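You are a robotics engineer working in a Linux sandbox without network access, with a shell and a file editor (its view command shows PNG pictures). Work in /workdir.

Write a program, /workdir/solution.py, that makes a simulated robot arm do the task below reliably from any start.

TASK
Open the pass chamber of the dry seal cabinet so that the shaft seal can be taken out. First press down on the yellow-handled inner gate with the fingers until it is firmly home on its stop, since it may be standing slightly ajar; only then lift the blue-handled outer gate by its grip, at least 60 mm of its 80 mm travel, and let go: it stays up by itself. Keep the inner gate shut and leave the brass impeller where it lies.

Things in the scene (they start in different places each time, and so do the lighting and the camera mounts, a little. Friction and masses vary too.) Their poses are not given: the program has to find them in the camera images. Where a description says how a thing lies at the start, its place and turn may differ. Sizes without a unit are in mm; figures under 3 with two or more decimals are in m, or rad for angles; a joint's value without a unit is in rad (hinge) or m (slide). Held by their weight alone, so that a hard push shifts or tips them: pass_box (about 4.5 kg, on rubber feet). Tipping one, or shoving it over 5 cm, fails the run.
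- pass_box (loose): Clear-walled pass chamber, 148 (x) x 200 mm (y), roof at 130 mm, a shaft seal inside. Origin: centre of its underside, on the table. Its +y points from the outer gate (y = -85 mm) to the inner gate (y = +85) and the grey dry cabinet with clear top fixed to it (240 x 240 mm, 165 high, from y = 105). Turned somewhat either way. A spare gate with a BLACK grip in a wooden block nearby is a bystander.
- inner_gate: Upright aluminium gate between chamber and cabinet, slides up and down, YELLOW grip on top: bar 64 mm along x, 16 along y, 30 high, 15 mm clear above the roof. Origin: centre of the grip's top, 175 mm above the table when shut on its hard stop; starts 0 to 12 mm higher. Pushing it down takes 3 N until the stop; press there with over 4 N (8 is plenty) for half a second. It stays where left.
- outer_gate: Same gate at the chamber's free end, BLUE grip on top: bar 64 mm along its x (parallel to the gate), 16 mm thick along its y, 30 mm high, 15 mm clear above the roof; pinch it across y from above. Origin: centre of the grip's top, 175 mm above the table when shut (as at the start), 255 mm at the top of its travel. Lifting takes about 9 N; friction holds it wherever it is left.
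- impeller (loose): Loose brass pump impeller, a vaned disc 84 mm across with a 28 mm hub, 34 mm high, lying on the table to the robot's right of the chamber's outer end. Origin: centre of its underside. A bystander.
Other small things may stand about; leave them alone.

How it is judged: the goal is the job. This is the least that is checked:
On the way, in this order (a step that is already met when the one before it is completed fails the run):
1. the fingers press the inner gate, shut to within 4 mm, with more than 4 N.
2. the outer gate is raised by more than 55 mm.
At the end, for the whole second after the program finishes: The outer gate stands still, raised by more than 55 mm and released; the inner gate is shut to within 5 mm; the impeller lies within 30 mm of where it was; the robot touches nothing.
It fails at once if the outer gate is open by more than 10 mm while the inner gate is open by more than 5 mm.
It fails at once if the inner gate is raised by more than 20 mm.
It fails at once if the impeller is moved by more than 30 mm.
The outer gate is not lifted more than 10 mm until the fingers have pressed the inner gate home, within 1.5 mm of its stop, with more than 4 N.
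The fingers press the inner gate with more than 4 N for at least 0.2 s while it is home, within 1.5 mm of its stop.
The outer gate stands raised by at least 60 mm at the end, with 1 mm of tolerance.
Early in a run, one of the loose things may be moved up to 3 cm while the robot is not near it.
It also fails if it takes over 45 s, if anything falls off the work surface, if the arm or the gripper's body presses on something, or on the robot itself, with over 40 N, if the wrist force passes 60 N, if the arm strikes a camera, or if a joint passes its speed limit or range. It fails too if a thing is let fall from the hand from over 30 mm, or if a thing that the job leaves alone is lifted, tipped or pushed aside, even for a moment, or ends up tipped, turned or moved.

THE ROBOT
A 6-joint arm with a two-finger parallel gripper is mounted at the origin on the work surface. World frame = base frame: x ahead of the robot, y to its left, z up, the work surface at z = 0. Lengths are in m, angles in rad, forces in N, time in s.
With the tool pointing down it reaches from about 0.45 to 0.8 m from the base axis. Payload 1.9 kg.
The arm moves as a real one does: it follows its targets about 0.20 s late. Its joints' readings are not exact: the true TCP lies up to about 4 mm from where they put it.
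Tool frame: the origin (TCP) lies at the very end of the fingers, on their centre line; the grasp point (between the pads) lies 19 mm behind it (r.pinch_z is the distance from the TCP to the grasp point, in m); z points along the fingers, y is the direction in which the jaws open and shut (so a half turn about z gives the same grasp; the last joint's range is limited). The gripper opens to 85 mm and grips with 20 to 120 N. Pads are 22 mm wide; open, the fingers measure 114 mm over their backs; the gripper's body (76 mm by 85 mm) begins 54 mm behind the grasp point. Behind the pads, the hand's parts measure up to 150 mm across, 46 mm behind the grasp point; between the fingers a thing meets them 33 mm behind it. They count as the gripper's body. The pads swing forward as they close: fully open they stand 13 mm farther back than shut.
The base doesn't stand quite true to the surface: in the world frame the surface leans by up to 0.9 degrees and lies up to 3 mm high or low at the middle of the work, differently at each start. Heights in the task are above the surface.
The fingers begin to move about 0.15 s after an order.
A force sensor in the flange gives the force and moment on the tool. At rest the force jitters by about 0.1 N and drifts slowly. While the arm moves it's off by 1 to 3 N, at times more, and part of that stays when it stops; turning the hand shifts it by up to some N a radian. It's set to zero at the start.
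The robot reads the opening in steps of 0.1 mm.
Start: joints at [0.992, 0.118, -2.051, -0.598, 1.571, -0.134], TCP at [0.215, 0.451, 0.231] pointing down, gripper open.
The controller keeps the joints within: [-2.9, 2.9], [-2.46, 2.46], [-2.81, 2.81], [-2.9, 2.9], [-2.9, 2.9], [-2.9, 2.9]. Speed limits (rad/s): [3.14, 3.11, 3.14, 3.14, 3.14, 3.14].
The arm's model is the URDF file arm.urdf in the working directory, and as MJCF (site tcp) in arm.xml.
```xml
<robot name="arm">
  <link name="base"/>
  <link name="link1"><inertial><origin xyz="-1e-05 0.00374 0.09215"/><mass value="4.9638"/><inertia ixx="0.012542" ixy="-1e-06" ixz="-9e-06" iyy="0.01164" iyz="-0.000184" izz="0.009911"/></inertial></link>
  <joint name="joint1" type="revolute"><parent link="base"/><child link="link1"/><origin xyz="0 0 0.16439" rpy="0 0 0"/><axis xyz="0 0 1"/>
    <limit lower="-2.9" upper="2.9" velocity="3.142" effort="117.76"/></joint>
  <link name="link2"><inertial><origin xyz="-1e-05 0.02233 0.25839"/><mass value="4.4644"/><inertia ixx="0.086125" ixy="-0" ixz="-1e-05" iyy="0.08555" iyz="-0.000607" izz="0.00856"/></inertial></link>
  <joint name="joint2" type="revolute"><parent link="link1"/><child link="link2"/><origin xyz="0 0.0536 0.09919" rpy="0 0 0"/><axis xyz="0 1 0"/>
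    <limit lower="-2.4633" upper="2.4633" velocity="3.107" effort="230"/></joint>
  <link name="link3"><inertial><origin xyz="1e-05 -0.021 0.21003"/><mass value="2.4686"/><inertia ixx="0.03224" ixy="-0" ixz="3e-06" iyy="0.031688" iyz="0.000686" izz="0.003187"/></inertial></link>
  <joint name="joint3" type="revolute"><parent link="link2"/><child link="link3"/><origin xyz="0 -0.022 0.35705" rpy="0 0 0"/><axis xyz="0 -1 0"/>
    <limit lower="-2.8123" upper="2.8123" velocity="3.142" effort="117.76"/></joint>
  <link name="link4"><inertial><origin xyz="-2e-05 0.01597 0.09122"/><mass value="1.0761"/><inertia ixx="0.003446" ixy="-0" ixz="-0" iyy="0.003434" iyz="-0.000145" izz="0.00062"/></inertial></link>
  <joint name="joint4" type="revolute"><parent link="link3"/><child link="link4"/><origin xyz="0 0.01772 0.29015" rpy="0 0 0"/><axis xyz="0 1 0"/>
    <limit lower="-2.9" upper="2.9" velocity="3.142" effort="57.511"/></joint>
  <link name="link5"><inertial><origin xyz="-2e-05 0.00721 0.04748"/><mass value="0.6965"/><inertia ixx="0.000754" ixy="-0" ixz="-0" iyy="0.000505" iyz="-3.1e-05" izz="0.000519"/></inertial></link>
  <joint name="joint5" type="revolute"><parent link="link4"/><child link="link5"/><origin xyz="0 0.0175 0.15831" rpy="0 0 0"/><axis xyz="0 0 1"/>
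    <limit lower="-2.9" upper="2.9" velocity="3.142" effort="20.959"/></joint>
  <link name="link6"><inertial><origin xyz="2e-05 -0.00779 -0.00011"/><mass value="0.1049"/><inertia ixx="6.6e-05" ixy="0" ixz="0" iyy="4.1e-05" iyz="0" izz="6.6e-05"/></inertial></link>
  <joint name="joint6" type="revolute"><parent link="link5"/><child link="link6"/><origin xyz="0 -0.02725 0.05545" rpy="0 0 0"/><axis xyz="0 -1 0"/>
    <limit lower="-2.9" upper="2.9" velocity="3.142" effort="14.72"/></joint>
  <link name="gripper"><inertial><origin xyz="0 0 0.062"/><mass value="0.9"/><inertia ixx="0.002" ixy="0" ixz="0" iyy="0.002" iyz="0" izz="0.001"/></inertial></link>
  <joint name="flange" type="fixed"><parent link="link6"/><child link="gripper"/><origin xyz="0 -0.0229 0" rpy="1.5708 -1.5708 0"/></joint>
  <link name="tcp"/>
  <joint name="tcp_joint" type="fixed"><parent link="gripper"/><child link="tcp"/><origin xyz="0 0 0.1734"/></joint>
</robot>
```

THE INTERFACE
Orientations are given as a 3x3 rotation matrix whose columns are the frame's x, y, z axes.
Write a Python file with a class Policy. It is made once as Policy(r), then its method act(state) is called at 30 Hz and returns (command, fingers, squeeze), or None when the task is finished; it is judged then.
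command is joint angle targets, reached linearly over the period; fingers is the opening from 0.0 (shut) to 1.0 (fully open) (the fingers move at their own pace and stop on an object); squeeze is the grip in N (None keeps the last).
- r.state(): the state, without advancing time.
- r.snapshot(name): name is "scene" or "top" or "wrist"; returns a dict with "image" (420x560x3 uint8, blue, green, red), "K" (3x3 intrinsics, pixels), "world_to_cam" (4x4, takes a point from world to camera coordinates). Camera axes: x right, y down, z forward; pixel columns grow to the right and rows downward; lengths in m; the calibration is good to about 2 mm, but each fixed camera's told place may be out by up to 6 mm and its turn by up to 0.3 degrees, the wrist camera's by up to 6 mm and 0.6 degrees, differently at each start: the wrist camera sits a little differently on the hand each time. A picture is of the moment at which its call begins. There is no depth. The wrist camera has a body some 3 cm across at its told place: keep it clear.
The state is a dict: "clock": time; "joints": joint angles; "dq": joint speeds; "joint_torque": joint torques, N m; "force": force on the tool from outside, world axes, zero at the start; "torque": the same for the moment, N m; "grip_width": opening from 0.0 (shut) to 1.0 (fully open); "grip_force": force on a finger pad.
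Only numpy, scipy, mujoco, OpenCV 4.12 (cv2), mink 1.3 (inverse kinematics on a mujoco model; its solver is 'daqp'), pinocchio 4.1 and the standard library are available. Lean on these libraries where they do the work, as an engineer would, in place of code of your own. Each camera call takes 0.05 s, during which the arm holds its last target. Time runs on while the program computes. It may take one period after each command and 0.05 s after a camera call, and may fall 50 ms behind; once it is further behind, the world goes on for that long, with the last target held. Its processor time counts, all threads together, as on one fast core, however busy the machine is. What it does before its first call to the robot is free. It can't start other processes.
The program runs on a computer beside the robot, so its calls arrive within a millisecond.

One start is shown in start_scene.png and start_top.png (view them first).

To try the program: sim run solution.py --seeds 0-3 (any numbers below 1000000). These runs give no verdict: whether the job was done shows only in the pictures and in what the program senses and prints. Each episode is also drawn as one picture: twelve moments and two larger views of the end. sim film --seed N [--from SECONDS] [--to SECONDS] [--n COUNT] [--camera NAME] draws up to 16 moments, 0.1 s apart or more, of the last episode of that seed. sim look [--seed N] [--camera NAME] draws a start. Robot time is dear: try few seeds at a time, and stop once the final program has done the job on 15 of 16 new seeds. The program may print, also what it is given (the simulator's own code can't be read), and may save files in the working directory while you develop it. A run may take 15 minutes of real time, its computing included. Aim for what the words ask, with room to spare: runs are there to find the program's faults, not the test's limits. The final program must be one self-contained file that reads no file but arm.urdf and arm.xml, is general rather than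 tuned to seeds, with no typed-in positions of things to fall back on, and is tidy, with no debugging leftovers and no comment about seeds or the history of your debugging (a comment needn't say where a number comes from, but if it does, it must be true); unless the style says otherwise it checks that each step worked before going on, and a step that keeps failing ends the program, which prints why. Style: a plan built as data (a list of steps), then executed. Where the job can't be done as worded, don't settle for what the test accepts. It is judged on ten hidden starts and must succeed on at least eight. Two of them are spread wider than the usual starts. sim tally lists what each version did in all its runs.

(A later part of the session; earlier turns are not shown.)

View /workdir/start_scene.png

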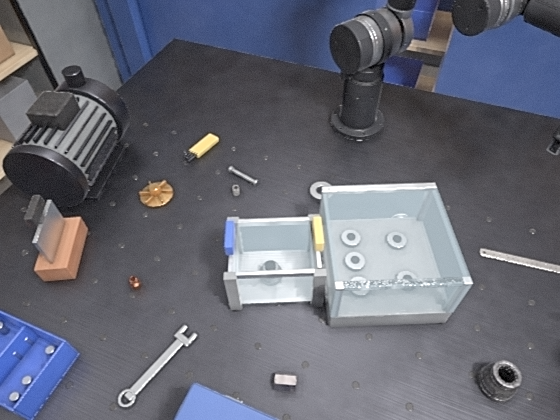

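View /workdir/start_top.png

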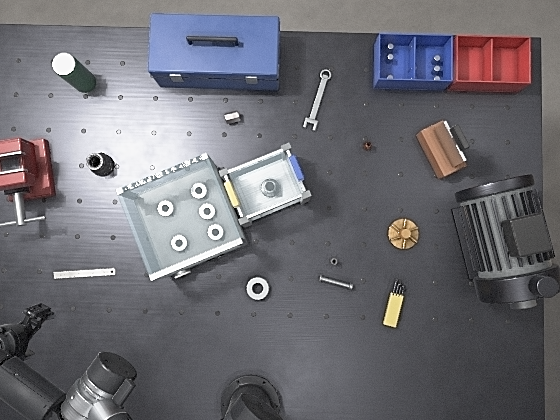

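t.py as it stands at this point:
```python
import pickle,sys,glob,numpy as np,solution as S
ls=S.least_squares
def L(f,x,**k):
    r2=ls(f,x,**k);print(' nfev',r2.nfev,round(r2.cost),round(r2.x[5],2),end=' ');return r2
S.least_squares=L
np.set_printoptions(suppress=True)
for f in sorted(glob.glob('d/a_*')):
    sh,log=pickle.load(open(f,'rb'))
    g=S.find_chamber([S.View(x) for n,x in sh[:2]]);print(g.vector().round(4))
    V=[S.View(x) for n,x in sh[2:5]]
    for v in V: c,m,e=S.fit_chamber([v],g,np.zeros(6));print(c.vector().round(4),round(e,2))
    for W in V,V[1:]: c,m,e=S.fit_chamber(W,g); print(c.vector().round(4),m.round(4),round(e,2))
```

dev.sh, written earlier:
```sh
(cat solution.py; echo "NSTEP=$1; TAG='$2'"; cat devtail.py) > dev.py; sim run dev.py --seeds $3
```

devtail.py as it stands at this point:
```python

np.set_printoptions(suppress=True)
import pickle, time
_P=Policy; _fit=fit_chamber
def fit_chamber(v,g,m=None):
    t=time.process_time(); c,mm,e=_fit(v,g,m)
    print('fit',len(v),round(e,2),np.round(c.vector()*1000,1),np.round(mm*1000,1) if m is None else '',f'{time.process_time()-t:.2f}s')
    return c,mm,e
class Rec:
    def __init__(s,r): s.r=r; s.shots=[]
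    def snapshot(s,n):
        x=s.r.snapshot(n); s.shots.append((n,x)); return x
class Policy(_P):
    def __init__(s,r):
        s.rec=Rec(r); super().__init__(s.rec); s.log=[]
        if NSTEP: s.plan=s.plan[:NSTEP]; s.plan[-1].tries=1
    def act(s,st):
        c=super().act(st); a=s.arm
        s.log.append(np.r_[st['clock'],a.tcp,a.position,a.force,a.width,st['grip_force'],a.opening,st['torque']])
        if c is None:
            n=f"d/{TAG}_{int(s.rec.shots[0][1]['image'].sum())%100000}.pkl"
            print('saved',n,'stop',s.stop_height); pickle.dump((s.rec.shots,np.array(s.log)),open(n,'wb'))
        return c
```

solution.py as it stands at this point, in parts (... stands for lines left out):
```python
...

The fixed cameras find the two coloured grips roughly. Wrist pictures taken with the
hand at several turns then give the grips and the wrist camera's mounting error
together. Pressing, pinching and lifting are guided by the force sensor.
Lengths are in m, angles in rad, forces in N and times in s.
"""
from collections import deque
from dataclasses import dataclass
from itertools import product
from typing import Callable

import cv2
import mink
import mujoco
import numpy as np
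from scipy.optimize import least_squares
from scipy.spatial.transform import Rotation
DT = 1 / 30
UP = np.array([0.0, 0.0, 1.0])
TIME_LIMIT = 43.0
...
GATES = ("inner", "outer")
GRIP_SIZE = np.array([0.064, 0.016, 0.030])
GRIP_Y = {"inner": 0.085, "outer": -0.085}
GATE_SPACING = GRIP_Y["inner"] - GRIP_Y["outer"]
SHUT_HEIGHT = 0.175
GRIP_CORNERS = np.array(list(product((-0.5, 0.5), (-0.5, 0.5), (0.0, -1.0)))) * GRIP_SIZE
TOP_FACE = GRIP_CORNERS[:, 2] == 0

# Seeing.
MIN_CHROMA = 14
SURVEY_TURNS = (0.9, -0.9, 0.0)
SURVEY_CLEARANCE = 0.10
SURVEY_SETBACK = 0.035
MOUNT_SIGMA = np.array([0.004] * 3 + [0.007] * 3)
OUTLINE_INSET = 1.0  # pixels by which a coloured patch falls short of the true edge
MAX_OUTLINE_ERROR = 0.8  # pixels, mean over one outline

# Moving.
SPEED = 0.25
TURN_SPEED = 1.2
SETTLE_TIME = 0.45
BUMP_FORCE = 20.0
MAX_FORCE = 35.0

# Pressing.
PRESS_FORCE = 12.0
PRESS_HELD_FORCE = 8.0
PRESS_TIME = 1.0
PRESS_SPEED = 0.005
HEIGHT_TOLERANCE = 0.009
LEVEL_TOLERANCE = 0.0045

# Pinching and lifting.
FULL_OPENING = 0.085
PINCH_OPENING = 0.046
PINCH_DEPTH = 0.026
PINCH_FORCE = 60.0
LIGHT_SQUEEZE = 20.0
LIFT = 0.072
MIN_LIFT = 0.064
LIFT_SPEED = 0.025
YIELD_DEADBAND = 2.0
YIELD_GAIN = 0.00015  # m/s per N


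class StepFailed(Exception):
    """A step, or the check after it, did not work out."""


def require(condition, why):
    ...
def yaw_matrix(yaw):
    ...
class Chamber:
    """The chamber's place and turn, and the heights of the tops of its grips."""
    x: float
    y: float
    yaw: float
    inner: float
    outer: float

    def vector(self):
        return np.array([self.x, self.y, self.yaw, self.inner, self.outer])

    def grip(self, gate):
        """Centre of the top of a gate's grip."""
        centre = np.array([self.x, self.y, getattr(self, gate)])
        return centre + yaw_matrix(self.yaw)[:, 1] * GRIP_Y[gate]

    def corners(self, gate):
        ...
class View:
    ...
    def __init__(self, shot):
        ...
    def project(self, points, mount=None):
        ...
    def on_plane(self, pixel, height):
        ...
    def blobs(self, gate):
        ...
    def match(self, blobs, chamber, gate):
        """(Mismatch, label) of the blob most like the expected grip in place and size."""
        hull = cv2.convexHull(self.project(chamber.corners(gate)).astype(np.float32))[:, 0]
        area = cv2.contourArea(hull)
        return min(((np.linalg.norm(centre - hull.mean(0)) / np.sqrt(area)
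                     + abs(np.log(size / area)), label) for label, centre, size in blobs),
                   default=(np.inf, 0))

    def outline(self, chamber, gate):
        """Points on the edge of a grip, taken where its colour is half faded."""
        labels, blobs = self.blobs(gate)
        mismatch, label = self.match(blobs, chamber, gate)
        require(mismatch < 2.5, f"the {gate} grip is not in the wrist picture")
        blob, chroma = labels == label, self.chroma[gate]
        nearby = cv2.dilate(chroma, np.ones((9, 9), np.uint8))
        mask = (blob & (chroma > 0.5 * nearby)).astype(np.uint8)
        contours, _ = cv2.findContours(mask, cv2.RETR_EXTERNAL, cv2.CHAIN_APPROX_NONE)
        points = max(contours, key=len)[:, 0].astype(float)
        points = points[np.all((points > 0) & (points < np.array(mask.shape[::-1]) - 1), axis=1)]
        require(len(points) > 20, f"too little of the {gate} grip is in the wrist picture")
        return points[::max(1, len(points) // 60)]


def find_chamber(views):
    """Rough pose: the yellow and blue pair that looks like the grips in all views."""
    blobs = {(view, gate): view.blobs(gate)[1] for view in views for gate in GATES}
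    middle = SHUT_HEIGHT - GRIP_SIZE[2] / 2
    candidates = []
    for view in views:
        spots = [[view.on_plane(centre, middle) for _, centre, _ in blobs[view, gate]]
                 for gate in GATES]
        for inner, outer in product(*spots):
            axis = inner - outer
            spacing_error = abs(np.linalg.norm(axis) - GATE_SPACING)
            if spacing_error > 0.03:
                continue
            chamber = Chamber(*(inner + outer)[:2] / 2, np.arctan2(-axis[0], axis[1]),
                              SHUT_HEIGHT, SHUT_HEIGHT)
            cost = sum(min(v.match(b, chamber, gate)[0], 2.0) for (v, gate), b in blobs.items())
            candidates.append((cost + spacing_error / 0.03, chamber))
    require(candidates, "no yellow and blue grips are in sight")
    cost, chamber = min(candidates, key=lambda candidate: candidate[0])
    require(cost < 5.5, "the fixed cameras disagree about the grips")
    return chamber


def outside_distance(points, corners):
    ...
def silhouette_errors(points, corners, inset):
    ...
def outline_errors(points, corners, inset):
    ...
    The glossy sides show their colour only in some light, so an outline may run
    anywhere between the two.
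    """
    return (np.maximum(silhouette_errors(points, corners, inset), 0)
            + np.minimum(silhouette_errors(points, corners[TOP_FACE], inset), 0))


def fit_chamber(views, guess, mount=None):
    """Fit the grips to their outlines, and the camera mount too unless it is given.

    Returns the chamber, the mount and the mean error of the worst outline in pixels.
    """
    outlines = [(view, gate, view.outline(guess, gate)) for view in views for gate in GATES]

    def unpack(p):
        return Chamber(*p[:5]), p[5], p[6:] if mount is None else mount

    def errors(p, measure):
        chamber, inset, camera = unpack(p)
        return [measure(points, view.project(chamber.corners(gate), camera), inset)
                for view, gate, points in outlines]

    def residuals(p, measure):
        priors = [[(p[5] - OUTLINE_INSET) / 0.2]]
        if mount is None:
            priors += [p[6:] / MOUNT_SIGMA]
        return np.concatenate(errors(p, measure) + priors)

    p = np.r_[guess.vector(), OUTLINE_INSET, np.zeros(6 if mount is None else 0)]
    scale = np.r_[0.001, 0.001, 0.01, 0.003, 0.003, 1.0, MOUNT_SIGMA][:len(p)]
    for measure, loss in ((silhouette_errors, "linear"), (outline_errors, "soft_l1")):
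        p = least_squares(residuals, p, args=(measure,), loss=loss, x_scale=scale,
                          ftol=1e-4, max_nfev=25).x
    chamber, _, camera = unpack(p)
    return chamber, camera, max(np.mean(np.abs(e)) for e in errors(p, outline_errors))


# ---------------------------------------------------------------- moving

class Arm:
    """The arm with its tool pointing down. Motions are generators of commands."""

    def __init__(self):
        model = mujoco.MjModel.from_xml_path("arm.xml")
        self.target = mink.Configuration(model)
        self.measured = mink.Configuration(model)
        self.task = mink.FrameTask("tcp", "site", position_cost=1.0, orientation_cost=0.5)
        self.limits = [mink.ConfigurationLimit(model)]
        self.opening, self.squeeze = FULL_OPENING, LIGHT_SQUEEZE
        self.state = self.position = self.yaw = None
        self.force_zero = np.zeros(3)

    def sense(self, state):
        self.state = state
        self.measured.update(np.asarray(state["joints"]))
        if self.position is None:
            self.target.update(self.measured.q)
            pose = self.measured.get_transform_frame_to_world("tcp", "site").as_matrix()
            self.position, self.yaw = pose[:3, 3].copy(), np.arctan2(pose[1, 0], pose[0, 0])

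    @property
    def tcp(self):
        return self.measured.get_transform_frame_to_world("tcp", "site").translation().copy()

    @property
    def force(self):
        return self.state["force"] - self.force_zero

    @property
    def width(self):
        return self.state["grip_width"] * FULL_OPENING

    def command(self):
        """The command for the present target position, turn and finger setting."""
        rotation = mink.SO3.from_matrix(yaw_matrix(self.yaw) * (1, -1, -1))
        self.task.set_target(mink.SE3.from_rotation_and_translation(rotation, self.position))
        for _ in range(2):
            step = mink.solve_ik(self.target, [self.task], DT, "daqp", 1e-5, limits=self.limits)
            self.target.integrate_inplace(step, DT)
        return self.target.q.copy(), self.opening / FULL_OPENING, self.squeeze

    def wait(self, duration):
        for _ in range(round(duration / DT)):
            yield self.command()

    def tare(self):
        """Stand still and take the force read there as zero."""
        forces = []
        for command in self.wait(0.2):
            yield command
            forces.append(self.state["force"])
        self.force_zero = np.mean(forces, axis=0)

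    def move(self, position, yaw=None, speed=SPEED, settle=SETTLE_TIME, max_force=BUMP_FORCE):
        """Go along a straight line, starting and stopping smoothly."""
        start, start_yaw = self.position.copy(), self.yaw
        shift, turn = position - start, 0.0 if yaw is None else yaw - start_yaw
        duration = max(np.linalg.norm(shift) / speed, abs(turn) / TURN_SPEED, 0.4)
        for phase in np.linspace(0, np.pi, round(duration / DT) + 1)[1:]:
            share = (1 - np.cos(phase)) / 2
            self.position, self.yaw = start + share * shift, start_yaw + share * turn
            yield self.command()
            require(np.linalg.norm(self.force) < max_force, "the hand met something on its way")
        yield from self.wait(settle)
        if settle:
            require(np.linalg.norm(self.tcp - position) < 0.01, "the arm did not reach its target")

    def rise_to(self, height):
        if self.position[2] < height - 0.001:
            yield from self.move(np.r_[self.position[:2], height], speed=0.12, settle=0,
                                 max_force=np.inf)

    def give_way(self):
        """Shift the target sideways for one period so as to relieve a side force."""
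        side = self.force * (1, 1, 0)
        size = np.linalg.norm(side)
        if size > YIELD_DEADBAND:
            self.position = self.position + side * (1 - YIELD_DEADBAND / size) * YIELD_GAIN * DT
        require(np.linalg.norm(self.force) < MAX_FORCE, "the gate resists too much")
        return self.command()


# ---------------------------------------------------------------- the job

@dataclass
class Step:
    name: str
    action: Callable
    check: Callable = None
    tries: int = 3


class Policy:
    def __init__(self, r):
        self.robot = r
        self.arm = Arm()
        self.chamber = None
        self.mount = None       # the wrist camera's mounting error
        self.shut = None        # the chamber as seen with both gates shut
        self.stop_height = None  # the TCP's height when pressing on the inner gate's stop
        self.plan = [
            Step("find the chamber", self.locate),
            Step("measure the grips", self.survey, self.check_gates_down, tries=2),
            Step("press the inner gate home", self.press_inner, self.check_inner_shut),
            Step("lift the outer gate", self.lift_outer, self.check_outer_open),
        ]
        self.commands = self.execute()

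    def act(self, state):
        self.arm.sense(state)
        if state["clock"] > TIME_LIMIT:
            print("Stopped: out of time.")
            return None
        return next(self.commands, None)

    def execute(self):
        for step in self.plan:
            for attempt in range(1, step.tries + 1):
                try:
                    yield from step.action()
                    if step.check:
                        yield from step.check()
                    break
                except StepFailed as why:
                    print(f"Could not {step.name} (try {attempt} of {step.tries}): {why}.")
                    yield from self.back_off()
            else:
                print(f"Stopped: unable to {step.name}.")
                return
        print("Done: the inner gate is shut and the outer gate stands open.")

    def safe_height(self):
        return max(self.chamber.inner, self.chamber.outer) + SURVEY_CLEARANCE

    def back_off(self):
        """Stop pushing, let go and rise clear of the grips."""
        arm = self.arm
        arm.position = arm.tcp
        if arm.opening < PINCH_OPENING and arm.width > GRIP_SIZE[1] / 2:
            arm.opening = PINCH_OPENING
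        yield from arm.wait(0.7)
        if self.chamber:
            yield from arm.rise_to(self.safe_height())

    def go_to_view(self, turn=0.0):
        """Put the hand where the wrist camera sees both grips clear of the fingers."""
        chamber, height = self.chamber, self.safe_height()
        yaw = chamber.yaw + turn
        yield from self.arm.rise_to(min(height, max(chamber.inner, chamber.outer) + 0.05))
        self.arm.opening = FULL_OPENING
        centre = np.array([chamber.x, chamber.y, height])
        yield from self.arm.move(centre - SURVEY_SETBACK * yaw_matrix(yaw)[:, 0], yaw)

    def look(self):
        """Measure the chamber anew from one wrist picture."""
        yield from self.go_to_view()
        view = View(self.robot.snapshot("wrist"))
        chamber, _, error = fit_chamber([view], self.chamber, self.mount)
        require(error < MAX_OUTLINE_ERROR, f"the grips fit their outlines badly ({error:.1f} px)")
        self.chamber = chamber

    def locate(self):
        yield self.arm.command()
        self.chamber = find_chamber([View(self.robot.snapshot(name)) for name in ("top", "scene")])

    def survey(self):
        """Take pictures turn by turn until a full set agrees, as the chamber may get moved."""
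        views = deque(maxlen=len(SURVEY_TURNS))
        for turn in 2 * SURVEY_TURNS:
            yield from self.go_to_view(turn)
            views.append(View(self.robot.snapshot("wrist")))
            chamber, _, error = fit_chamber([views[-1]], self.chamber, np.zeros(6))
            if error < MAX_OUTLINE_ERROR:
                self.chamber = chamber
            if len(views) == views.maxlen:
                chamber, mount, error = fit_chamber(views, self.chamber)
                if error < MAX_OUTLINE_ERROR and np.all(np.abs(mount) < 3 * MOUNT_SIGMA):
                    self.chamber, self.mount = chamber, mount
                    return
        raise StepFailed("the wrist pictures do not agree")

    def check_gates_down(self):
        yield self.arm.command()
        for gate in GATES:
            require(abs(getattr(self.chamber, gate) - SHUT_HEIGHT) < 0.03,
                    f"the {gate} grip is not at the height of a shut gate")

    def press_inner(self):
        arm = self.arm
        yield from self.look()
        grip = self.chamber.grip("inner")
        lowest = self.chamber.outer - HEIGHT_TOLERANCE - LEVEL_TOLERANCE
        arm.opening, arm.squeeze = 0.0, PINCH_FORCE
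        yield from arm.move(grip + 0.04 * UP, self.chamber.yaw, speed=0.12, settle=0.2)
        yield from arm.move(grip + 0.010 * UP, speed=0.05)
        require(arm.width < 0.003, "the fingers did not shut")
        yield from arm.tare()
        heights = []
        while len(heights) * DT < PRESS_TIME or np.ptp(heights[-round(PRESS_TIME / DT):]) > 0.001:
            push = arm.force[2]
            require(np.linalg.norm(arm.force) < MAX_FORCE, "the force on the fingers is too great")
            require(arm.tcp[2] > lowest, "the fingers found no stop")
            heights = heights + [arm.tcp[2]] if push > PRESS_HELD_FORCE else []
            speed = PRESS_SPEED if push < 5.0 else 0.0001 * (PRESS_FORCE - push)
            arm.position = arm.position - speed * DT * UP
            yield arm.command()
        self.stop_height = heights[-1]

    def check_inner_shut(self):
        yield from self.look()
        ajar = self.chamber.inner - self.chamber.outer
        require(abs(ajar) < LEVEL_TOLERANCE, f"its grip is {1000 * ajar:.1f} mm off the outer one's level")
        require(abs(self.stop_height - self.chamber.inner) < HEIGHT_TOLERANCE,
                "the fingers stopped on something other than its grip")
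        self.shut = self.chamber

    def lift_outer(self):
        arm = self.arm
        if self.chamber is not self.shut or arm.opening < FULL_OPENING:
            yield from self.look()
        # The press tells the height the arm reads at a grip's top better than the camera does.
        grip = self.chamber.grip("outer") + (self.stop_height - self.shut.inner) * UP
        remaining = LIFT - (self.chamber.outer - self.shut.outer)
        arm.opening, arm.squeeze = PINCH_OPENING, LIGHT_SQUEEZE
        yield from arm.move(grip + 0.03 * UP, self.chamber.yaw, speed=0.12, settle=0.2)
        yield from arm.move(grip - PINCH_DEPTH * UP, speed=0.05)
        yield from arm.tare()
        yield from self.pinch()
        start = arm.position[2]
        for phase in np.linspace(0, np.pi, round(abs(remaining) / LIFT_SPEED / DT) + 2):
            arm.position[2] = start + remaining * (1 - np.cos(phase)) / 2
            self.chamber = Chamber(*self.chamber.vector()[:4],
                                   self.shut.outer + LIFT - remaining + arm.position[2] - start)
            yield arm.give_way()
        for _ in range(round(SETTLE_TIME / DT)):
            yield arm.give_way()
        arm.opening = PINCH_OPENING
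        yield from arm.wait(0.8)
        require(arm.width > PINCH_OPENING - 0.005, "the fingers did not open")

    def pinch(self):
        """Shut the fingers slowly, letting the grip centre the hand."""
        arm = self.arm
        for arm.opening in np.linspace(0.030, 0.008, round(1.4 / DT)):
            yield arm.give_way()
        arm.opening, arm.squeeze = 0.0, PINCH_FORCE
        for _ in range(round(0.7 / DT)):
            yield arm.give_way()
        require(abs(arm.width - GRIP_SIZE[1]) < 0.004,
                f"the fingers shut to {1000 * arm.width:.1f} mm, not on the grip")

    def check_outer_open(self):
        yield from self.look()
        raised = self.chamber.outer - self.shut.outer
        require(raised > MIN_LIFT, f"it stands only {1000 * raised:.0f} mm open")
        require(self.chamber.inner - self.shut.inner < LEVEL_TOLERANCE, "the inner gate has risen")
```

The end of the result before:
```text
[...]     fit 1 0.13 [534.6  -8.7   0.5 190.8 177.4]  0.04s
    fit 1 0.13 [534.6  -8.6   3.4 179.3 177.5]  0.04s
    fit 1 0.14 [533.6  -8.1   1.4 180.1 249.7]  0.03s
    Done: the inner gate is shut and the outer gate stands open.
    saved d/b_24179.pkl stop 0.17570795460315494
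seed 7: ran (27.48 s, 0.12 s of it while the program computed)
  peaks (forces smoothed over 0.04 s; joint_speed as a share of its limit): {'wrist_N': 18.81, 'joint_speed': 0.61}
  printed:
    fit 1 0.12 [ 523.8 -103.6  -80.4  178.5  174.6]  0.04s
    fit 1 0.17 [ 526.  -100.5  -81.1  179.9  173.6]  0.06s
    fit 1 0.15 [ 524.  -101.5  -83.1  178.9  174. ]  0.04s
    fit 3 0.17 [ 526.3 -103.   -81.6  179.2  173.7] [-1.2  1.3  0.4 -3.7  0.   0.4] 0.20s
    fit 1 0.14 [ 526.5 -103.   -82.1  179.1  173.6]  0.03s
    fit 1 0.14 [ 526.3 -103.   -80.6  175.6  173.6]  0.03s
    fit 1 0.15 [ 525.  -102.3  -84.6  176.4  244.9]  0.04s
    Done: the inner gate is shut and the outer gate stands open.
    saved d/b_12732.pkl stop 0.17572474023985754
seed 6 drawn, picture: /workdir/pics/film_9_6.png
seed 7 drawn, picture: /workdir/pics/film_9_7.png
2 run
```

```bash
cd /workdir; cat > pl.py <<'E'
import pickle,sys,numpy as np
import matplotlib; matplotlib.use('Agg'); import matplotlib.pyplot as P
fs=sys.argv[1:];f,a=P.subplots(3,len(fs),figsize=(8*len(fs),10),squeeze=False,sharex='col')
for i,n in enumerate(fs):
    L=pickle.load(open(n,'rb'))[1];L=L[L[:,0]>8];t=L[:,0]
    a[0,i].plot(t,L[:,[3,6]]);a[1,i].plot(t,L[:,7:10]);a[2,i].plot(t,L[:,[10,12]]*1000,t,L[:,11])
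    for x in a[:,i]:x.grid()
P.tight_layout();P.savefig('m.png')
E
python pl.py d/b_* || python -c "
import pickle,numpy as np
np.set_printoptions(suppress=True,precision=1,linewidth=200)
L=pickle.load(open('d/b_12732.pkl','rb'))[1]
for l in L[::4]:
  if l[3]<.24 and l[0]>5: print(round(l[0],2),l[1:7]*1000,l[7:10],round(l[10]*1000,1),round(l[11]))
"
```

View /workdir/pics/film_9_6.png

```text
8.42 [524.8 -35.8 230.8 533.3 -18.6 219.3] [-0.8 -2.2 -0.6] 0.0 0
8.55 [530.1 -24.6 222.7 533.4 -18.3 219.1] [-0.4 -2.9  0.1] 0.0 0
8.68 [532.2 -20.  219.8 533.4 -18.3 218.8] [-0.6 -3.6 -0.5] 0.0 0
8.82 [533.1 -18.9 219.4 533.4 -18.3 213.7] [-0.6 -3.6  0. ] 0.0 0
8.95 [534.  -18.8 217.8 533.4 -18.3 204.1] [-0.3 -3.7  0.7] 0.0 0
9.08 [533.8 -18.6 210.4 533.4 -18.3 194.4] [-0.4 -3.1 -0. ] 0.0 0
9.22 [533.4 -18.4 200.6 533.4 -18.3 189.3] [ 0.1 -4.  -1. ] 0.0 0
9.35 [533.2 -18.3 192.8 533.4 -18.3 189.1] [-0.4 -3.7 -0.5] 0.0 0
9.48 [533.3 -18.3 189.9 533.4 -18.3 189.1] [-0.7 -3.8  0.4] 0.0 0
9.62 [533.5 -18.3 189.6 533.4 -18.3 189.1] [-0.7 -3.1  0.5] 0.0 0
9.75 [533.5 -18.3 189.4 533.4 -18.3 189.1] [-0.7 -3.3  0.5] 0.0 0
9.88 [533.5 -18.3 189.2 533.4 -18.3 189.1] [-0.6 -3.5  0.5] 0.0 0
10.02 [533.5 -18.3 189.1 533.4 -18.3 188.6] [-0.   0.2  0.1] 0.0 0
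10.15 [533.5 -18.3 188.9 533.4 -18.3 187.9] [-0.1 -0.1 -0.2] 0.0 0
10.28 [533.5 -18.3 188.3 533.4 -18.3 187.2] [ 0.1  0.2 -0.3] 0.0 0
10.42 [533.4 -18.3 187.6 533.4 -18.3 186.6] [-0.1  0.1 -0. ] 0.0 0
10.55 [533.4 -18.3 187.  533.4 -18.3 185.9] [ 0.  -0.1  0. ] 0.0 0
10.68 [533.4 -18.3 186.3 533.4 -18.3 185.2] [-0.2  0.2 -0. ] 0.0 0
10.82 [533.4 -18.3 185.7 533.4 -18.3 184.6] [-0.   0.2 -0.2] 0.0 0
10.95 [533.4 -18.3 185.  533.4 -18.3 183.9] [ 0.5  0.1 -0.4] 0.0 0
11.08 [533.4 -18.3 184.3 533.4 -18.3 183.2] [ 0.4  0.3 -0.6] 0.0 0
11.22 [533.4 -18.3 183.7 533.4 -18.3 182.6] [ 0.1 -0.2 -0.3] 0.0 0
11.35 [533.4 -18.3 183.  533.4 -18.3 181.9] [ 0.4 -0.2 -0.2] 0.0 0
11.48 [533.4 -18.3 182.3 533.4 -18.3 181.2] [ 0.8 -0.5 -0.3] 0.0 0
11.62 [533.4 -18.3 181.7 533.4 -18.3 180.6] [ 0.8 -0.8 -0.4] 0.0 0
11.75 [533.4 -18.3 181.  533.4 -18.3 179.9] [ 0.7 -0.8 -0.2] 0.0 0
11.88 [533.4 -18.3 180.3 533.4 -18.3 179.2] [ 0.2 -0.  -0.5] 0.0 0
12.02 [533.4 -18.3 179.7 533.4 -18.3 178.6] [ 0.6 -0.3 -0.6] 0.0 0
12.15 [533.5 -18.3 179.2 533.4 -18.3 177.9] [-1.5 -0.   1.9] 0.0 1
12.28 [533.5 -18.3 178.5 533.4 -18.3 177.2] [-1.   0.1  2. ] 0.0 1
12.42 [533.5 -18.3 177.8 533.4 -18.3 176.6] [-1.2  0.2  2.2] 0.0 1
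12.55 [533.5 -18.3 177.1 533.4 -18.3 175.9] [-1.4  0.5  2. ] 0.0 1
12.68 [533.5 -18.3 176.4 533.4 -18.3 175.2] [-0.8  1.2  2.3] 0.0 1
12.82 [533.5 -18.3 175.8 533.4 -18.3 174.7] [-3.2  1.6  6.1] 0.0 3
12.95 [533.7 -18.3 175.7 533.4 -18.3 174.7] [-9.1  2.7 11.7] 0.0 6
13.08 [533.7 -18.3 175.7 533.4 -18.3 174.7] [-10.9   2.8  13.8] 0.0 7
13.22 [533.7 -18.3 175.7 533.4 -18.3 174.7] [-11.3   2.8  14. ] 0.0 7
13.35 [533.7 -18.3 175.7 533.4 -18.3 174.7] [-11.6   3.   14.1] 0.0 7
13.48 [533.7 -18.3 175.7 533.4 -18.3 174.8] [-11.7   2.7  14.1] 0.0 7
13.62 [533.7 -18.3 175.7 533.4 -18.3 174.8] [-11.4   2.8  14.2] 0.0 7
13.75 [533.7 -18.3 175.7 533.4 -18.3 174.8] [-11.6   3.   14. ] 0.0 7
13.88 [533.7 -18.3 175.7 533.4 -18.3 175.5] [-11.4   2.8  14.2] 0.0 7
14.02 [533.7 -18.3 175.7 533.4 -18.3 190.2] [-11.4   2.6  14. ] 0.0 7
14.15 [531.4 -17.9 177.1 533.4 -18.3 213.7] [-0.3 -0.4 -1.2] 0.0 0
14.28 [531.5 -17.9 193.1 533.4 -18.3 228.4] [-0.1  0.5 -0.8] 0.0 0
14.42 [532.8 -18.2 212.9 528.2 -28.6 235.3] [ 0.6  0.3 -0.5] 0.0 0
14.55 [530.5 -20.1 224.  510.  -64.1 257.1] [ 1.2  2.2 -2.2] 5.9 0
14.68 [519.9 -40.2 238.7 494.  -95.4 276.2] [-0.2  1.2 -0.9] 25.6 0
16.07 [ 508.8 -153.9  233.3  516.8 -179.4  210.9] [-1.  -0.6  0.1] 46.0 0
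16.2 [ 512.  -168.7  217.5  519.1 -186.8  204.5] [ 0.7 -0.4 -2. ] 46.0 0
16.33 [ 515.8 -180.1  208.2  519.4 -187.7  203.7] [-0.2 -1.1 -1.6] 46.0 0
16.47 [ 518.1 -185.5  204.7  519.4 -187.7  203.7] [ 0.4 -0.5 -0. ] 46.0 0
16.6 [ 519.  -187.   204.3  519.4 -187.7  201.8] [-0.   0.1 -0.5] 46.0 0
16.73 [ 519.8 -187.5  204.   519.4 -187.7  196.4] [ 0.3  0.2 -0.7] 46.0 0
16.87 [ 521.4 -188.5  202.3  519.4 -187.7  188.2] [ 0.6 -0.7 -0.4] 46.0 0
17.0 [ 520.6 -188.2  194.8  519.4 -187.7  178.3] [ 0.1 -0.7 -0.3] 46.0 0
17.13 [ 519.9 -187.9  185.1  519.4 -187.7  168.1] [0.1 0.4 0. ] 46.0 0
17.27 [ 519.7 -187.8  175.   519.4 -187.7  158.8] [ 0.7 -0.8 -0.3] 46.0 0
17.4 [ 519.5 -187.8  165.2  519.4 -187.7  151.9] [-0.3 -0.4 -0. ] 46.0 0
17.53 [ 519.4 -187.7  156.8  519.4 -187.7  148.2] [-0.1  0.4 -1.2] 46.0 0
17.67 [ 519.4 -187.7  151.1  519.4 -187.7  147.7] [ 0.5 -0.  -0.3] 46.0 0
17.8 [ 519.4 -187.7  148.7  519.4 -187.7  147.7] [ 0.2  0.  -0.6] 46.0 0
17.93 [ 519.5 -187.8  148.2  519.4 -187.7  147.7] [ 0.3  0.2 -0.5] 46.0 0
18.07 [ 519.5 -187.8  148.1  519.4 -187.7  147.7] [ 0.2  0.1 -0.4] 46.0 0
18.2 [ 519.5 -187.8  147.9  519.4 -187.7  147.7] [ 0.1 -0.  -0.3] 46.0 0
18.33 [ 519.5 -187.7  147.8  519.4 -187.7  147.7] [-0.1 -0.  -0. ] 46.0 0
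18.47 [ 519.5 -187.7  147.8  519.4 -187.7  147.7] [-0.  -0.1 -0. ] 44.6 0
18.6 [ 519.5 -187.7  147.7  519.4 -187.7  147.7] [ 0.1 -0.1 -0. ] 28.2 0
18.73 [ 519.4 -187.7  147.7  519.4 -187.7  147.7] [-0.  -0.   0.1] 25.9 0
18.87 [ 519.4 -187.7  147.7  519.4 -187.7  147.7] [0.2 0.1 0. ] 23.7 0
19.0 [ 519.4 -187.7  147.7  519.4 -187.7  147.7] [-0.1 -0.2 -0.1] 21.5 0
19.13 [ 519.4 -187.7  147.7  519.4 -187.7  147.7] [ 0.1 -0.1 -0.1] 19.5 0
19.27 [ 519.4 -187.7  147.7  519.4 -187.7  147.7] [-0.1 -0.1  0.1] 17.3 0
19.4 [ 519.5 -187.5  147.8  519.4 -187.7  147.7] [-2.2  5.6  6.4] 15.7 20
19.53 [ 519.5 -187.5  147.8  519.4 -187.6  147.7] [-2.7  6.1  6.5] 15.7 20
19.67 [ 519.5 -187.5  147.8  519.3 -187.5  147.7] [-2.8  6.   6.3] 15.7 20
19.8 [ 519.6 -187.5  147.8  519.3 -187.4  147.7] [-6.5  7.4 10.4] 14.9 63
19.93 [ 519.6 -187.5  147.8  519.2 -187.3  147.7] [-5.5  6.8 11.3] 14.9 63
20.07 [ 519.6 -187.5  147.8  519.1 -187.2  147.7] [-4.8  6.5 11.5] 14.9 63
20.2 [ 519.6 -187.5  147.8  519.  -187.1  147.7] [-4.6  6.5 11.7] 14.9 63
20.33 [ 519.6 -187.5  147.8  519.  -187.   147.7] [-4.   6.2 12.1] 14.9 63
20.47 [ 519.6 -187.5  147.8  518.9 -186.9  147.8] [-3.5  5.9 12.2] 14.9 63
20.6 [ 519.6 -187.5  147.8  518.9 -186.8  148.6] [-3.2  5.6 12.6] 14.9 63
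20.73 [ 519.6 -187.5  147.8  518.8 -186.7  150. ] [-3.1  5.5 12.3] 14.9 63
20.87 [ 519.5 -187.5  147.9  518.8 -186.7  152.2] [0.9 4.2 1.3] 14.9 62
21.0 [ 518.5 -187.1  148.   518.9 -186.7  155.1] [ 6.8 -4.2 -8.6] 14.9 60
21.13 [ 517.3 -186.6  149.   519.  -186.8  158.5] [ 6.8 -5.4 -8.6] 14.9 60
21.27 [ 516.8 -186.4  151.3  519.1 -186.9  162.5] [ 5.6 -5.7 -9.2] 14.9 60
21.4 [ 516.8 -186.4  154.8  519.2 -187.   166.9] [ 4.7 -6.2 -8.9] 14.9 60
21.53 [ 516.8 -186.5  158.7  519.2 -187.1  171.6] [ 4.1 -5.6 -9.2] 14.9 60
21.67 [ 516.8 -186.5  163.   519.3 -187.1  176.6] [ 4.1 -5.2 -9. ] 14.9 60
21.8 [ 516.8 -186.6  167.7  519.3 -187.2  181.8] [ 2.8 -5.7 -9.2] 14.9 60
21.93 [ 516.8 -186.7  172.5  519.4 -187.3  187. ] [ 2.  -4.5 -9.4] 14.9 60
22.07 [ 516.8 -186.7  177.5  519.4 -187.3  192.1] [ 1.3 -5.4 -9.1] 14.9 60
22.2 [ 516.8 -186.8  182.7  519.4 -187.4  197. ] [-0.  -4.3 -8.6] 14.9 60
22.33 [ 517.  -186.9  189.1  519.3 -187.4  201.7] [-5.1 -2.1 -8.5] 14.9 60
22.47 [ 517.2 -187.   194.5  519.3 -187.4  206. ] [-4.8 -2.  -9.3] 14.9 60
22.6 [ 517.2 -187.1  199.1  519.2 -187.5  209.9] [-5.5 -3.3 -8.6] 14.9 60
22.73 [ 517.2 -187.1  203.3  519.2 -187.5  213.1] [-4.7 -3.8 -9.2] 14.9 60
22.87 [ 517.2 -187.2  207.   519.1 -187.6  215.8] [-5.1 -3.1 -8.7] 14.9 60
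23.0 [ 517.2 -187.2  210.1  519.  -187.6  217.8] [-5.5 -4.3 -9. ] 14.9 60
23.13 [ 517.2 -187.3  212.6  519.  -187.7  219.1] [-5.1 -4.  -8.7] 14.9 60
23.27 [ 517.2 -187.3  214.5  518.9 -187.7  219.7] [-3.8 -3.  -9. ] 14.9 60
23.4 [ 517.1 -187.3  215.6  518.9 -187.8  219.7] [-4.1 -3.1 -9.4] 14.9 60
23.53 [ 517.2 -187.3  216.2  518.8 -187.8  219.7] [-5.2 -2.  -9.5] 14.9 60
23.67 [ 517.2 -187.3  216.5  518.7 -187.8  219.7] [-4.8 -2.8 -9.4] 14.9 60
23.8 [ 517.2 -187.3  216.6  518.7 -187.9  219.7] [-4.5 -2.7 -9.5] 14.9 60
23.93 [ 517.2 -187.3  216.6  518.7 -187.9  219.7] [-4.6 -2.7 -9.4] 14.9 60
24.07 [ 518.4 -187.9  218.9  518.7 -187.9  219.7] [ 0.3 -0.9 -0.5] 30.5 0
24.2 [ 518.8 -188.1  220.   518.7 -187.9  219.7] [ 0.4 -0.2 -0.3] 46.0 0
24.33 [ 518.8 -188.1  220.   518.7 -187.9  219.7] [-0.  -0.1 -0.6] 46.0 0
24.47 [ 518.8 -188.1  220.   518.7 -187.9  219.7] [ 0.  -0.  -0.4] 46.0 0
24.6 [ 518.8 -188.1  220.   518.7 -187.9  220.2] [ 0.4 -0.  -0.4] 46.0 0
24.73 [ 518.9 -188.1  220.2  518.7 -187.9  232. ] [ 0.2 -0.2 -0.7] 46.0 0
24.87 [ 518.3 -187.8  224.8  518.7 -187.9  254.5] [-0.1  0.2 -0.8] 46.0 0
Traceback (most recent call last):
  File "/workdir/pl.py", line 2, in <module>
    import matplotlib; matplotlib.use('Agg'); import matplotlib.pyplot as P
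    ^^^^^^^^^^^^^^^^^
ModuleNotFoundError: No module named 'matplotlib'
```

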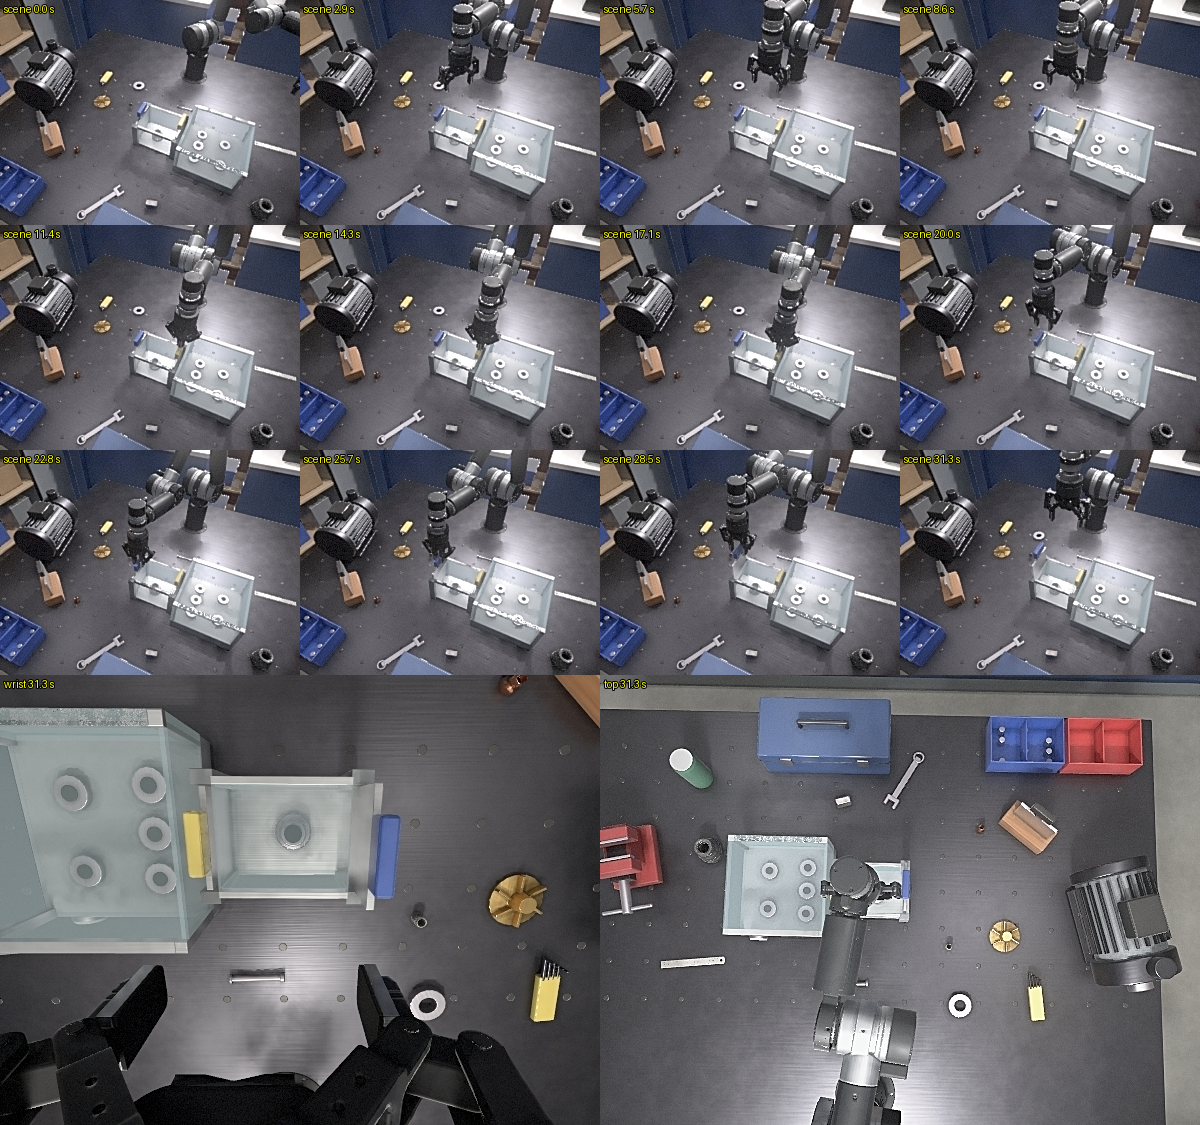

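```bash
cd /workdir; python - <<'E'
s=open('solution.py').read()
def R(a,b):
    global s
    assert s.count(a)==1,a
    s=s.replace(a,b)
def B(a,b,new):
    global s
    i=s.index(a);j=s.index(b,i) if b else len(s)
    s=s[:i]+new+s[j:]
R("import dataclass\n","import astuple, dataclass, replace\n")
R("from typing import Callable","from typing import Callable, Optional")
R("check: Callable = None","check: Optional[Callable] = None")
R('''    def vector(self):
        return np.array([self.x, self.y, self.yaw, self.inner, self.outer])

''','')
R("guess.vector()","astuple(guess)")
R("SURVEY_TURNS = (0.9, -0.9, 0.0)\n","SURVEY_TURNS = (0.9, -0.9, 0.0, 0.7, -0.6, 0.2)  # hand turns, tried in this order\nSURVEY_VIEWS = 3\nLOOK_TURNS = (0.0, 0.5, -0.5)\n")
R("MOUNT_SIGMA = np.array([0.004] * 3 + [0.007] * 3)","MOUNT_SIGMA = np.array([0.004] * 3 + [0.007] * 3)  # likely shift and turn of the wrist camera")
R("PRESS_HELD_FORCE = 8.0","PRESS_HELD_FORCE = 7.0")
R("HEIGHT_TOLERANCE = 0.009\nLEVEL_TOLERANCE = 0.0045","PRESS_GAIN = 0.00012  # m/s per N\nHEIGHT_TOLERANCE = 0.010  # between a seen height and a felt one\nLEVEL_TOLERANCE = 0.005  # between the two shut grips, allowing for the surface's lean")
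R("YIELD_GAIN = 0.00015","YIELD_GAIN = 0.0002")
# outline: convex
B('''    def outline(self''','''def find_chamber''','''    def outline(self, chamber, gate):
        """Points on the edge of a grip, taken where its colour is half faded; None if unseen."""
        labels, blobs = self.blobs(gate)
        mismatch, label = self.match(blobs, chamber, gate)
        if mismatch > MAX_MISMATCH:
            return None
        chroma = self.chroma[gate]
        nearby = cv2.dilate(chroma, np.ones((9, 9), np.uint8))
        mask = ((labels == label) & (chroma > 0.5 * nearby)).astype(np.uint8)
        cv2.fillConvexPoly(mask, cv2.convexHull(cv2.findNonZero(mask)), 1)
        contours, _ = cv2.findContours(mask, cv2.RETR_EXTERNAL, cv2.CHAIN_APPROX_NONE)
        points = max(contours, key=len)[:, 0].astype(float)
        points = points[np.all((points > 0) & (points < np.array(mask.shape[::-1]) - 1), axis=1)]
        return points[::max(1, len(points) // 60)] if len(points) > 40 else None


''')
R("MIN_CHROMA = 14\n","MIN_CHROMA = 14\nMAX_MISMATCH = 2.5\n")
R('''    Returns the chamber, the mount and the mean error of the worst outline in pixels.
''','''    Returns the chamber and the mount, or None if they do not explain the pictures.
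''')
R('''for view in views for gate in GATES]

    def unpack''','''for view in views for gate in GATES]
    if any(points is None for _, _, points in outlines):
        return None

    def unpack''')
R('''    return chamber, camera, max(np.mean(np.abs(e)) for e in errors(p, outline_errors))
''','''    error = max(np.mean(np.abs(e)) for e in errors(p, outline_errors))
    if error > MAX_OUTLINE_ERROR or np.any(np.abs(camera) > 3 * MOUNT_SIGMA):
        return None
    return chamber, camera
''')
R('''        if settle:
            require(np.linalg.norm(self.tcp - position) < 0.01, "the arm did not reach its target")
''','''        require(np.linalg.norm(self.tcp - position) < 0.02, "the arm did not reach its target")
''')
R("speed=0.12, settle=0,\n","speed=0.12, settle=0.2,\n")
B('''class Policy:''',None,'''class Policy:
    def __init__(self, r):
        self.robot = r
        self.arm = Arm()
        self.chamber = None       # the latest estimate
        self.shut = None          # the chamber as seen with both gates shut
        self.mount = np.zeros(6)  # the wrist camera's mounting error
        self.stop_height = None   # the TCP's height with the inner gate pressed on its stop
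        self.plan = [
            Step("find the chamber", self.locate),
            Step("measure the grips", self.survey, self.check_gates_down, tries=2),
            Step("press the inner gate home", self.press_inner, self.check_inner_shut),
            Step("lift the outer gate", self.lift_outer, self.check_outer_open),
        ]
        self.commands = self.execute()

    def act(self, state):
        self.arm.sense(state)
        if state["clock"] > TIME_LIMIT:
            print("Stopped: out of time.")
            return None
        return next(self.commands, None)

    def execute(self):
        for step in self.plan:
            for attempt in range(1, step.tries + 1):
                try:
                    if attempt > 1 and self.shut:
                        yield from self.look()
                    yield from step.action()
                    if step.check:
                        yield from step.check()
                    break
                except StepFailed as why:
                    print(f"Could not {step.name} (try {attempt} of {step.tries}): {why}.")
                    yield from self.back_off()
            else:
                print(f"Stopped: unable to {step.name}.")
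                return
        print("Done: the inner gate is shut and the outer gate stands open.")

    # Shared by the steps.

    def rise_clear(self):
        yield from self.arm.rise_to(self.chamber.top + PASSING_CLEARANCE)

    def back_off(self):
        """Stop pushing, let go and rise clear of the grips."""
        arm = self.arm
        arm.position = arm.tcp
        if arm.width > GRIP_SIZE[1] / 2:
            arm.opening = max(arm.opening, PINCH_OPENING)
        yield from arm.wait(0.7)
        if self.chamber:
            with suppress(StepFailed):
                yield from self.rise_clear()

    def take_view(self, turn):
        """Measure the chamber from above with the hand turned; returns the view if it is good."""
        yield from self.rise_clear()
        chamber, yaw = self.chamber, self.chamber.yaw + turn
        centre = np.array([chamber.x, chamber.y, chamber.top + SURVEY_CLEARANCE])
        self.arm.opening = FULL_OPENING
        yield from self.arm.move(centre - SURVEY_SETBACK * yaw_matrix(yaw)[:, 0], yaw)
        view = View(self.robot.snapshot("wrist"))
        fit = fit_chamber([view], chamber, self.mount)
        if fit is None:
            return None
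        self.chamber = fit[0]
        return view

    def look(self):
        for turn in LOOK_TURNS:
            if (yield from self.take_view(turn)):
                return
        raise StepFailed("the wrist camera cannot make out the grips")

    # The steps and their checks.

    def locate(self):
        yield self.arm.command()
        self.chamber = find_chamber([View(self.robot.snapshot(name)) for name in ("top", "scene")])

    def survey(self):
        """Take pictures until the last few agree, as the chamber may get moved meanwhile."""
        views = deque(maxlen=SURVEY_VIEWS)
        for turn in SURVEY_TURNS:
            view = yield from self.take_view(turn)
            if view is None:
                continue
            views.append(view)
            if len(views) == SURVEY_VIEWS and (fit := fit_chamber(views, self.chamber)):
                self.chamber, self.mount = fit
                return
        raise StepFailed("the wrist pictures do not agree")

    def check_gates_down(self):
        yield self.arm.command()
        for gate in GATES:
            require(abs(getattr(self.chamber, gate) - SHUT_HEIGHT) < 0.035,
                    f"the {gate} grip is not at the height of a shut gate")

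    def press_inner(self):
        """Push down with shut fingers until the force holds and the gate has stopped moving."""
        arm = self.arm
        yield from self.look()
        grip = self.chamber.grip("inner")
        lowest = self.chamber.outer - HEIGHT_TOLERANCE - LEVEL_TOLERANCE
        arm.opening, arm.squeeze = 0.0, PINCH_FORCE
        yield from arm.move(grip + 0.04 * UP, self.chamber.yaw, speed=0.12, settle=0.2)
        yield from arm.move(grip + HEIGHT_TOLERANCE * UP, speed=0.05)
        require(arm.width < 0.003, "the fingers did not shut")
        yield from arm.tare()
        heights = deque(maxlen=round(PRESS_TIME / DT))
        while len(heights) < heights.maxlen or np.ptp(heights) > 0.0005:
            require(arm.tcp[2] > lowest, "the fingers found no stop")
            push = arm.force[2]
            if push > PRESS_HELD_FORCE:
                heights.append(arm.tcp[2])
                arm.position[2] -= PRESS_GAIN * (PRESS_FORCE - push) * DT
            else:
                heights.clear()
                arm.position[2] -= PRESS_SPEED * DT
            yield arm.give_way()
        self.stop_height = heights[-1]

    def check_inner_shut(self):
        yield from self.look()
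        ajar = self.chamber.inner - self.chamber.outer
        require(abs(ajar) < LEVEL_TOLERANCE,
                f"its grip is {1000 * ajar:.1f} mm off the outer one's level")
        require(abs(self.stop_height - self.chamber.inner) < HEIGHT_TOLERANCE,
                "the fingers stopped on something other than its grip")
        self.shut = self.chamber

    def lift_outer(self):
        """Pinch the grip, raise the gate the rest of the way and let go."""
        arm, seen = self.arm, self.chamber
        # The press tells how the heights the camera sees relate to those the arm reads.
        grip = seen.grip("outer") + (self.stop_height - self.shut.inner) * UP
        remaining = self.shut.outer + LIFT - seen.outer
        arm.opening, arm.squeeze = PINCH_OPENING, LIGHT_SQUEEZE
        yield from arm.move(grip + 0.03 * UP, seen.yaw, speed=0.12, settle=0.2)
        yield from arm.move(grip - PINCH_DEPTH * UP, speed=0.05)
        yield from arm.tare()
        yield from self.pinch()
        start = arm.position[2]
        for share in smooth_ramp(abs(remaining) / LIFT_SPEED):
            arm.position[2] = start + share * remaining
            self.chamber = replace(seen, outer=seen.outer + share * remaining)
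            yield arm.give_way()
        for _ in range(round(SETTLE_TIME / DT)):
            yield arm.give_way()
        arm.opening = PINCH_OPENING
        yield from arm.wait(0.7)
        require(arm.width > PINCH_OPENING - 0.005, "the fingers did not open")

    def pinch(self):
        """Shut the fingers slowly, letting the grip centre the hand."""
        arm = self.arm
        for opening in np.linspace(0.030, 0.008, round(1.4 / DT)):
            arm.opening = opening
            yield arm.give_way()
        arm.opening, arm.squeeze = 0.0, PINCH_FORCE
        for _ in range(round(0.6 / DT)):
            yield arm.give_way()
        require(abs(arm.width - GRIP_SIZE[1]) < 0.004,
                f"the fingers shut to {1000 * arm.width:.1f} mm, not on the grip")

    def check_outer_open(self):
        yield from self.look()
        raised = self.chamber.outer - self.shut.outer
        require(raised > MIN_LIFT, f"it stands only {1000 * raised:.0f} mm open")
        require(self.chamber.inner - self.shut.inner < LEVEL_TOLERANCE, "the inner gate has risen")
''')
R("from dataclasses","from contextlib import suppress\nfrom dataclasses")
R('''    def grip(self, gate):''','''    @property
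    def top(self):
        return max(self.inner, self.outer)

    def grip(self, gate):''')
R("SETTLE_TIME = 0.45\n","SETTLE_TIME = 0.45\nPASSING_CLEARANCE = 0.05\n")
R('''class Arm:''','''def smooth_ramp(duration):
    """Shares of a motion from 0 to 1, one a period, starting and stopping smoothly."""
    return (1 - np.cos(np.linspace(0, np.pi, round(max(duration, 0.4) / DT) + 1)[1:])) / 2


class Arm:''')
B('''        duration = max(np.linalg''','''            self.position, self.yaw = start +''','''        for share in smooth_ramp(max(np.linalg.norm(shift) / speed, abs(turn) / TURN_SPEED)):
''')
R('"""Go along a straight line, starting and stopping smoothly."""','"""Go along a straight line, giving up if the hand meets something."""')
open('solution.py','w').write(s)
s=open('devtail.py').read()
B("def fit_chamber","class Rec",'''def fit_chamber(v,g,m=None):
    f=_fit(v,g,m)
    if f is None: print('NOFIT',len(v))
    else: FITS.append(f)
    return f
FITS=[]
''')
R("print('saved',n,'stop',s.stop_height);","""L=np.array(s.log)
            if s.shut: print(n,'pose',np.round(np.array(astuple(s.shut))*1000,1),'mount',np.round(s.mount*1000,1),'\\najar0 %.1f after %.1f stop-seen %.1f raised %.1f inner end %.1f shift %.1f'%tuple(1000*np.array([FITS[2][0].inner-s.shut.inner,s.shut.inner-s.shut.outer,s.stop_height-s.shut.inner,s.chamber.outer-s.shut.outer,s.chamber.inner-s.shut.inner,np.hypot(s.chamber.x-s.shut.x,s.chamber.y-s.shut.y)])),'press>7N %.2fs'%(DT*np.sum((L[:,9]>7)&(L[:,10]<.003))),'maxF',abs(L[:,7:10]).max(0).round(1))
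            else: print(n)
           """)
open('devtail.py','w').write(s)
E
cat > t.py <<'E'
import pickle,glob,numpy as np,solution as S,sys
from dataclasses import astuple
np.set_printoptions(suppress=True,precision=1)
oe=S.outline_errors
for f in sorted(glob.glob(sys.argv[1])):
    sh,log=pickle.load(open(f,'rb'))
    g=S.find_chamber([S.View(x) for n,x in sh[:2]]);print(f,end=' ')
    for n,x in sh[2:]:
        v=S.View(x);r=S.fit_chamber([v],g,np.zeros(6))
        if r is None: print('None',end=' ');continue
        g=r[0];print('%.2f(%.0f)'%(max(abs(oe(v.outline(g,k),v.project(g.corners(k)),1.05)).mean() for k in S.GATES),1000*(g.inner-g.outer)),end=' ')
    print()
E
python t.py 'd/[ab]_*' && bash dev.sh 0 c 20-25
```

```text
d/a_24179.pkl 0.16(12) 0.22(12) 0.16(12) 
d/a_45177.pkl 0.21(7) 0.20(9) 0.16(10) 
d/a_57801.pkl 0.17(1) 0.19(3) 0.15(2) 
d/b_12732.pkl 0.14(2) 0.19(7) 0.19(9) 0.13(5) 0.14(4) 0.17(-69) 
d/b_24179.pkl 0.16(11) 0.21(13) 0.17(11) 0.18(9) 0.14(15) 0.16(3) 0.18(-70) 
seed 20: ran (38.63 s, 0.07 s of it while the program computed)
  peaks (forces smoothed over 0.04 s; joint_speed as a share of its limit): {'wrist_N': 28.27, 'joint_speed': 0.59}
  printed:
    Could not press the inner gate home (try 1 of 3): its grip is 5.8 mm off the outer one's level.
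    Done: the inner gate is shut and the outer gate stands open.
    d/c_90898.pkl pose [ 598.8 -172.4   69.3  178.8  174.4] mount [-0.3 -0.2 -0.  -6.6  2.7  0.1] 
    ajar0 4.8 after 4.4 stop-seen -3.8 raised 71.4 inner end -1.4 shift 2.6 press>7N 2.33s maxF [11.6 18.2 21.5]
seed 21: ran (29.72 s, 0.07 s of it while the program computed)
  peaks (forces smoothed over 0.04 s; joint_speed as a share of its limit): {'wrist_N': 22.43, 'joint_speed': 0.61}
  printed:
    NOFIT 1
    Done: the inner gate is shut and the outer gate stands open.
    d/c_27614.pkl pose [ 526.7 -106.6 -621.4  175.5  175.5] mount [ 0.3 -0.6 -0.2  1.   5.1  0.4] 
    ajar0 7.0 after -0.0 stop-seen -1.9 raised 65.4 inner end -0.2 shift 1.4 press>7N 1.17s maxF [11.7 10.1 20.7]
seed 22: ran (29.16 s, 0.14 s of it while the program computed)
  peaks (forces smoothed over 0.04 s; joint_speed as a share of its limit): {'wrist_N': 21.01, 'joint_speed': 0.62}
  printed:
    NOFIT 3
    Done: the inner gate is shut and the outer gate stands open.
    d/c_93434.pkl pose [ 481.  -238.5 -348.1  170.7  170.4] mount [ 0.   2.3  0.6 -1.7  4.7  0.4] 
    ajar0 6.5 after 0.4 stop-seen 1.6 raised 69.9 inner end 0.8 shift 1.5 press>7N 1.17s maxF [11.5  8.7 19.8]
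seed 23: ran (30.2 s, 0.07 s of it while the program computed)
  peaks (forces smoothed over 0.04 s; joint_speed as a share of its limit): {'wrist_N': 21.01, 'joint_speed': 0.59}
  printed:
    Done: the inner gate is shut and the outer gate stands open.
    d/c_49798.pkl pose [ 499.9 -125.  -362.   180.1  182.5] mount [ 1.4  0.8  0.3 -6.7 -0.1 -0.1] 
    ajar0 9.4 after -2.4 stop-seen -3.8 raised 70.5 inner end -0.7 shift 1.8 press>7N 1.17s maxF [11.7 10.5 19.6]
seed 24: ran (27.72 s, 0.05 s of it while the program computed)
  peaks (forces smoothed over 0.04 s; joint_speed as a share of its limit): {'wrist_N': 21.1, 'joint_speed': 0.59}
  printed:
    Done: the inner gate is shut and the outer gate stands open.
    d/c_79170.pkl pose [ 533.3 -181.9 -348.6  171.5  169.8] mount [-3.6 -2.9 -0.8  3.2 -4.2 -1.7] 
    ajar0 6.4 after 1.8 stop-seen 2.9 raised 69.6 inner end 4.3 shift 1.7 press>7N 1.17s maxF [10.2  7.6 19.7]
seed 25: ran (28.4 s, 0.15 s of it while the program computed)
  peaks (forces smoothed over 0.04 s; joint_speed as a share of its limit): {'wrist_N': 22.36, 'joint_speed': 0.62}
  printed:
    NOFIT 3
    Done: the inner gate is shut and the outer gate stands open.
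    d/c_97407.pkl pose [ 433.9 -168.2 -407.3  176.1  174.3] mount [-3.9  2.1  0.6 -3.2 -0.5 -0.8] 
    ajar0 0.7 after 1.8 stop-seen -1.6 raised 69.8 inner end 0.1 shift 1.3 press>7N 1.13s maxF [13.  11.9 20.5]
seed 20 drawn, picture: /workdir/pics/film_15_20.png
seed 21 drawn, picture: /workdir/pics/film_15_21.png
seed 22 drawn, picture: /workdir/pics/film_15_22.png
seed 23 drawn, picture: /workdir/pics/film_15_23.png
seed 24 drawn, picture: /workdir/pics/film_15_24.png
seed 25 drawn, picture: /workdir/pics/film_15_25.png
6 run
```

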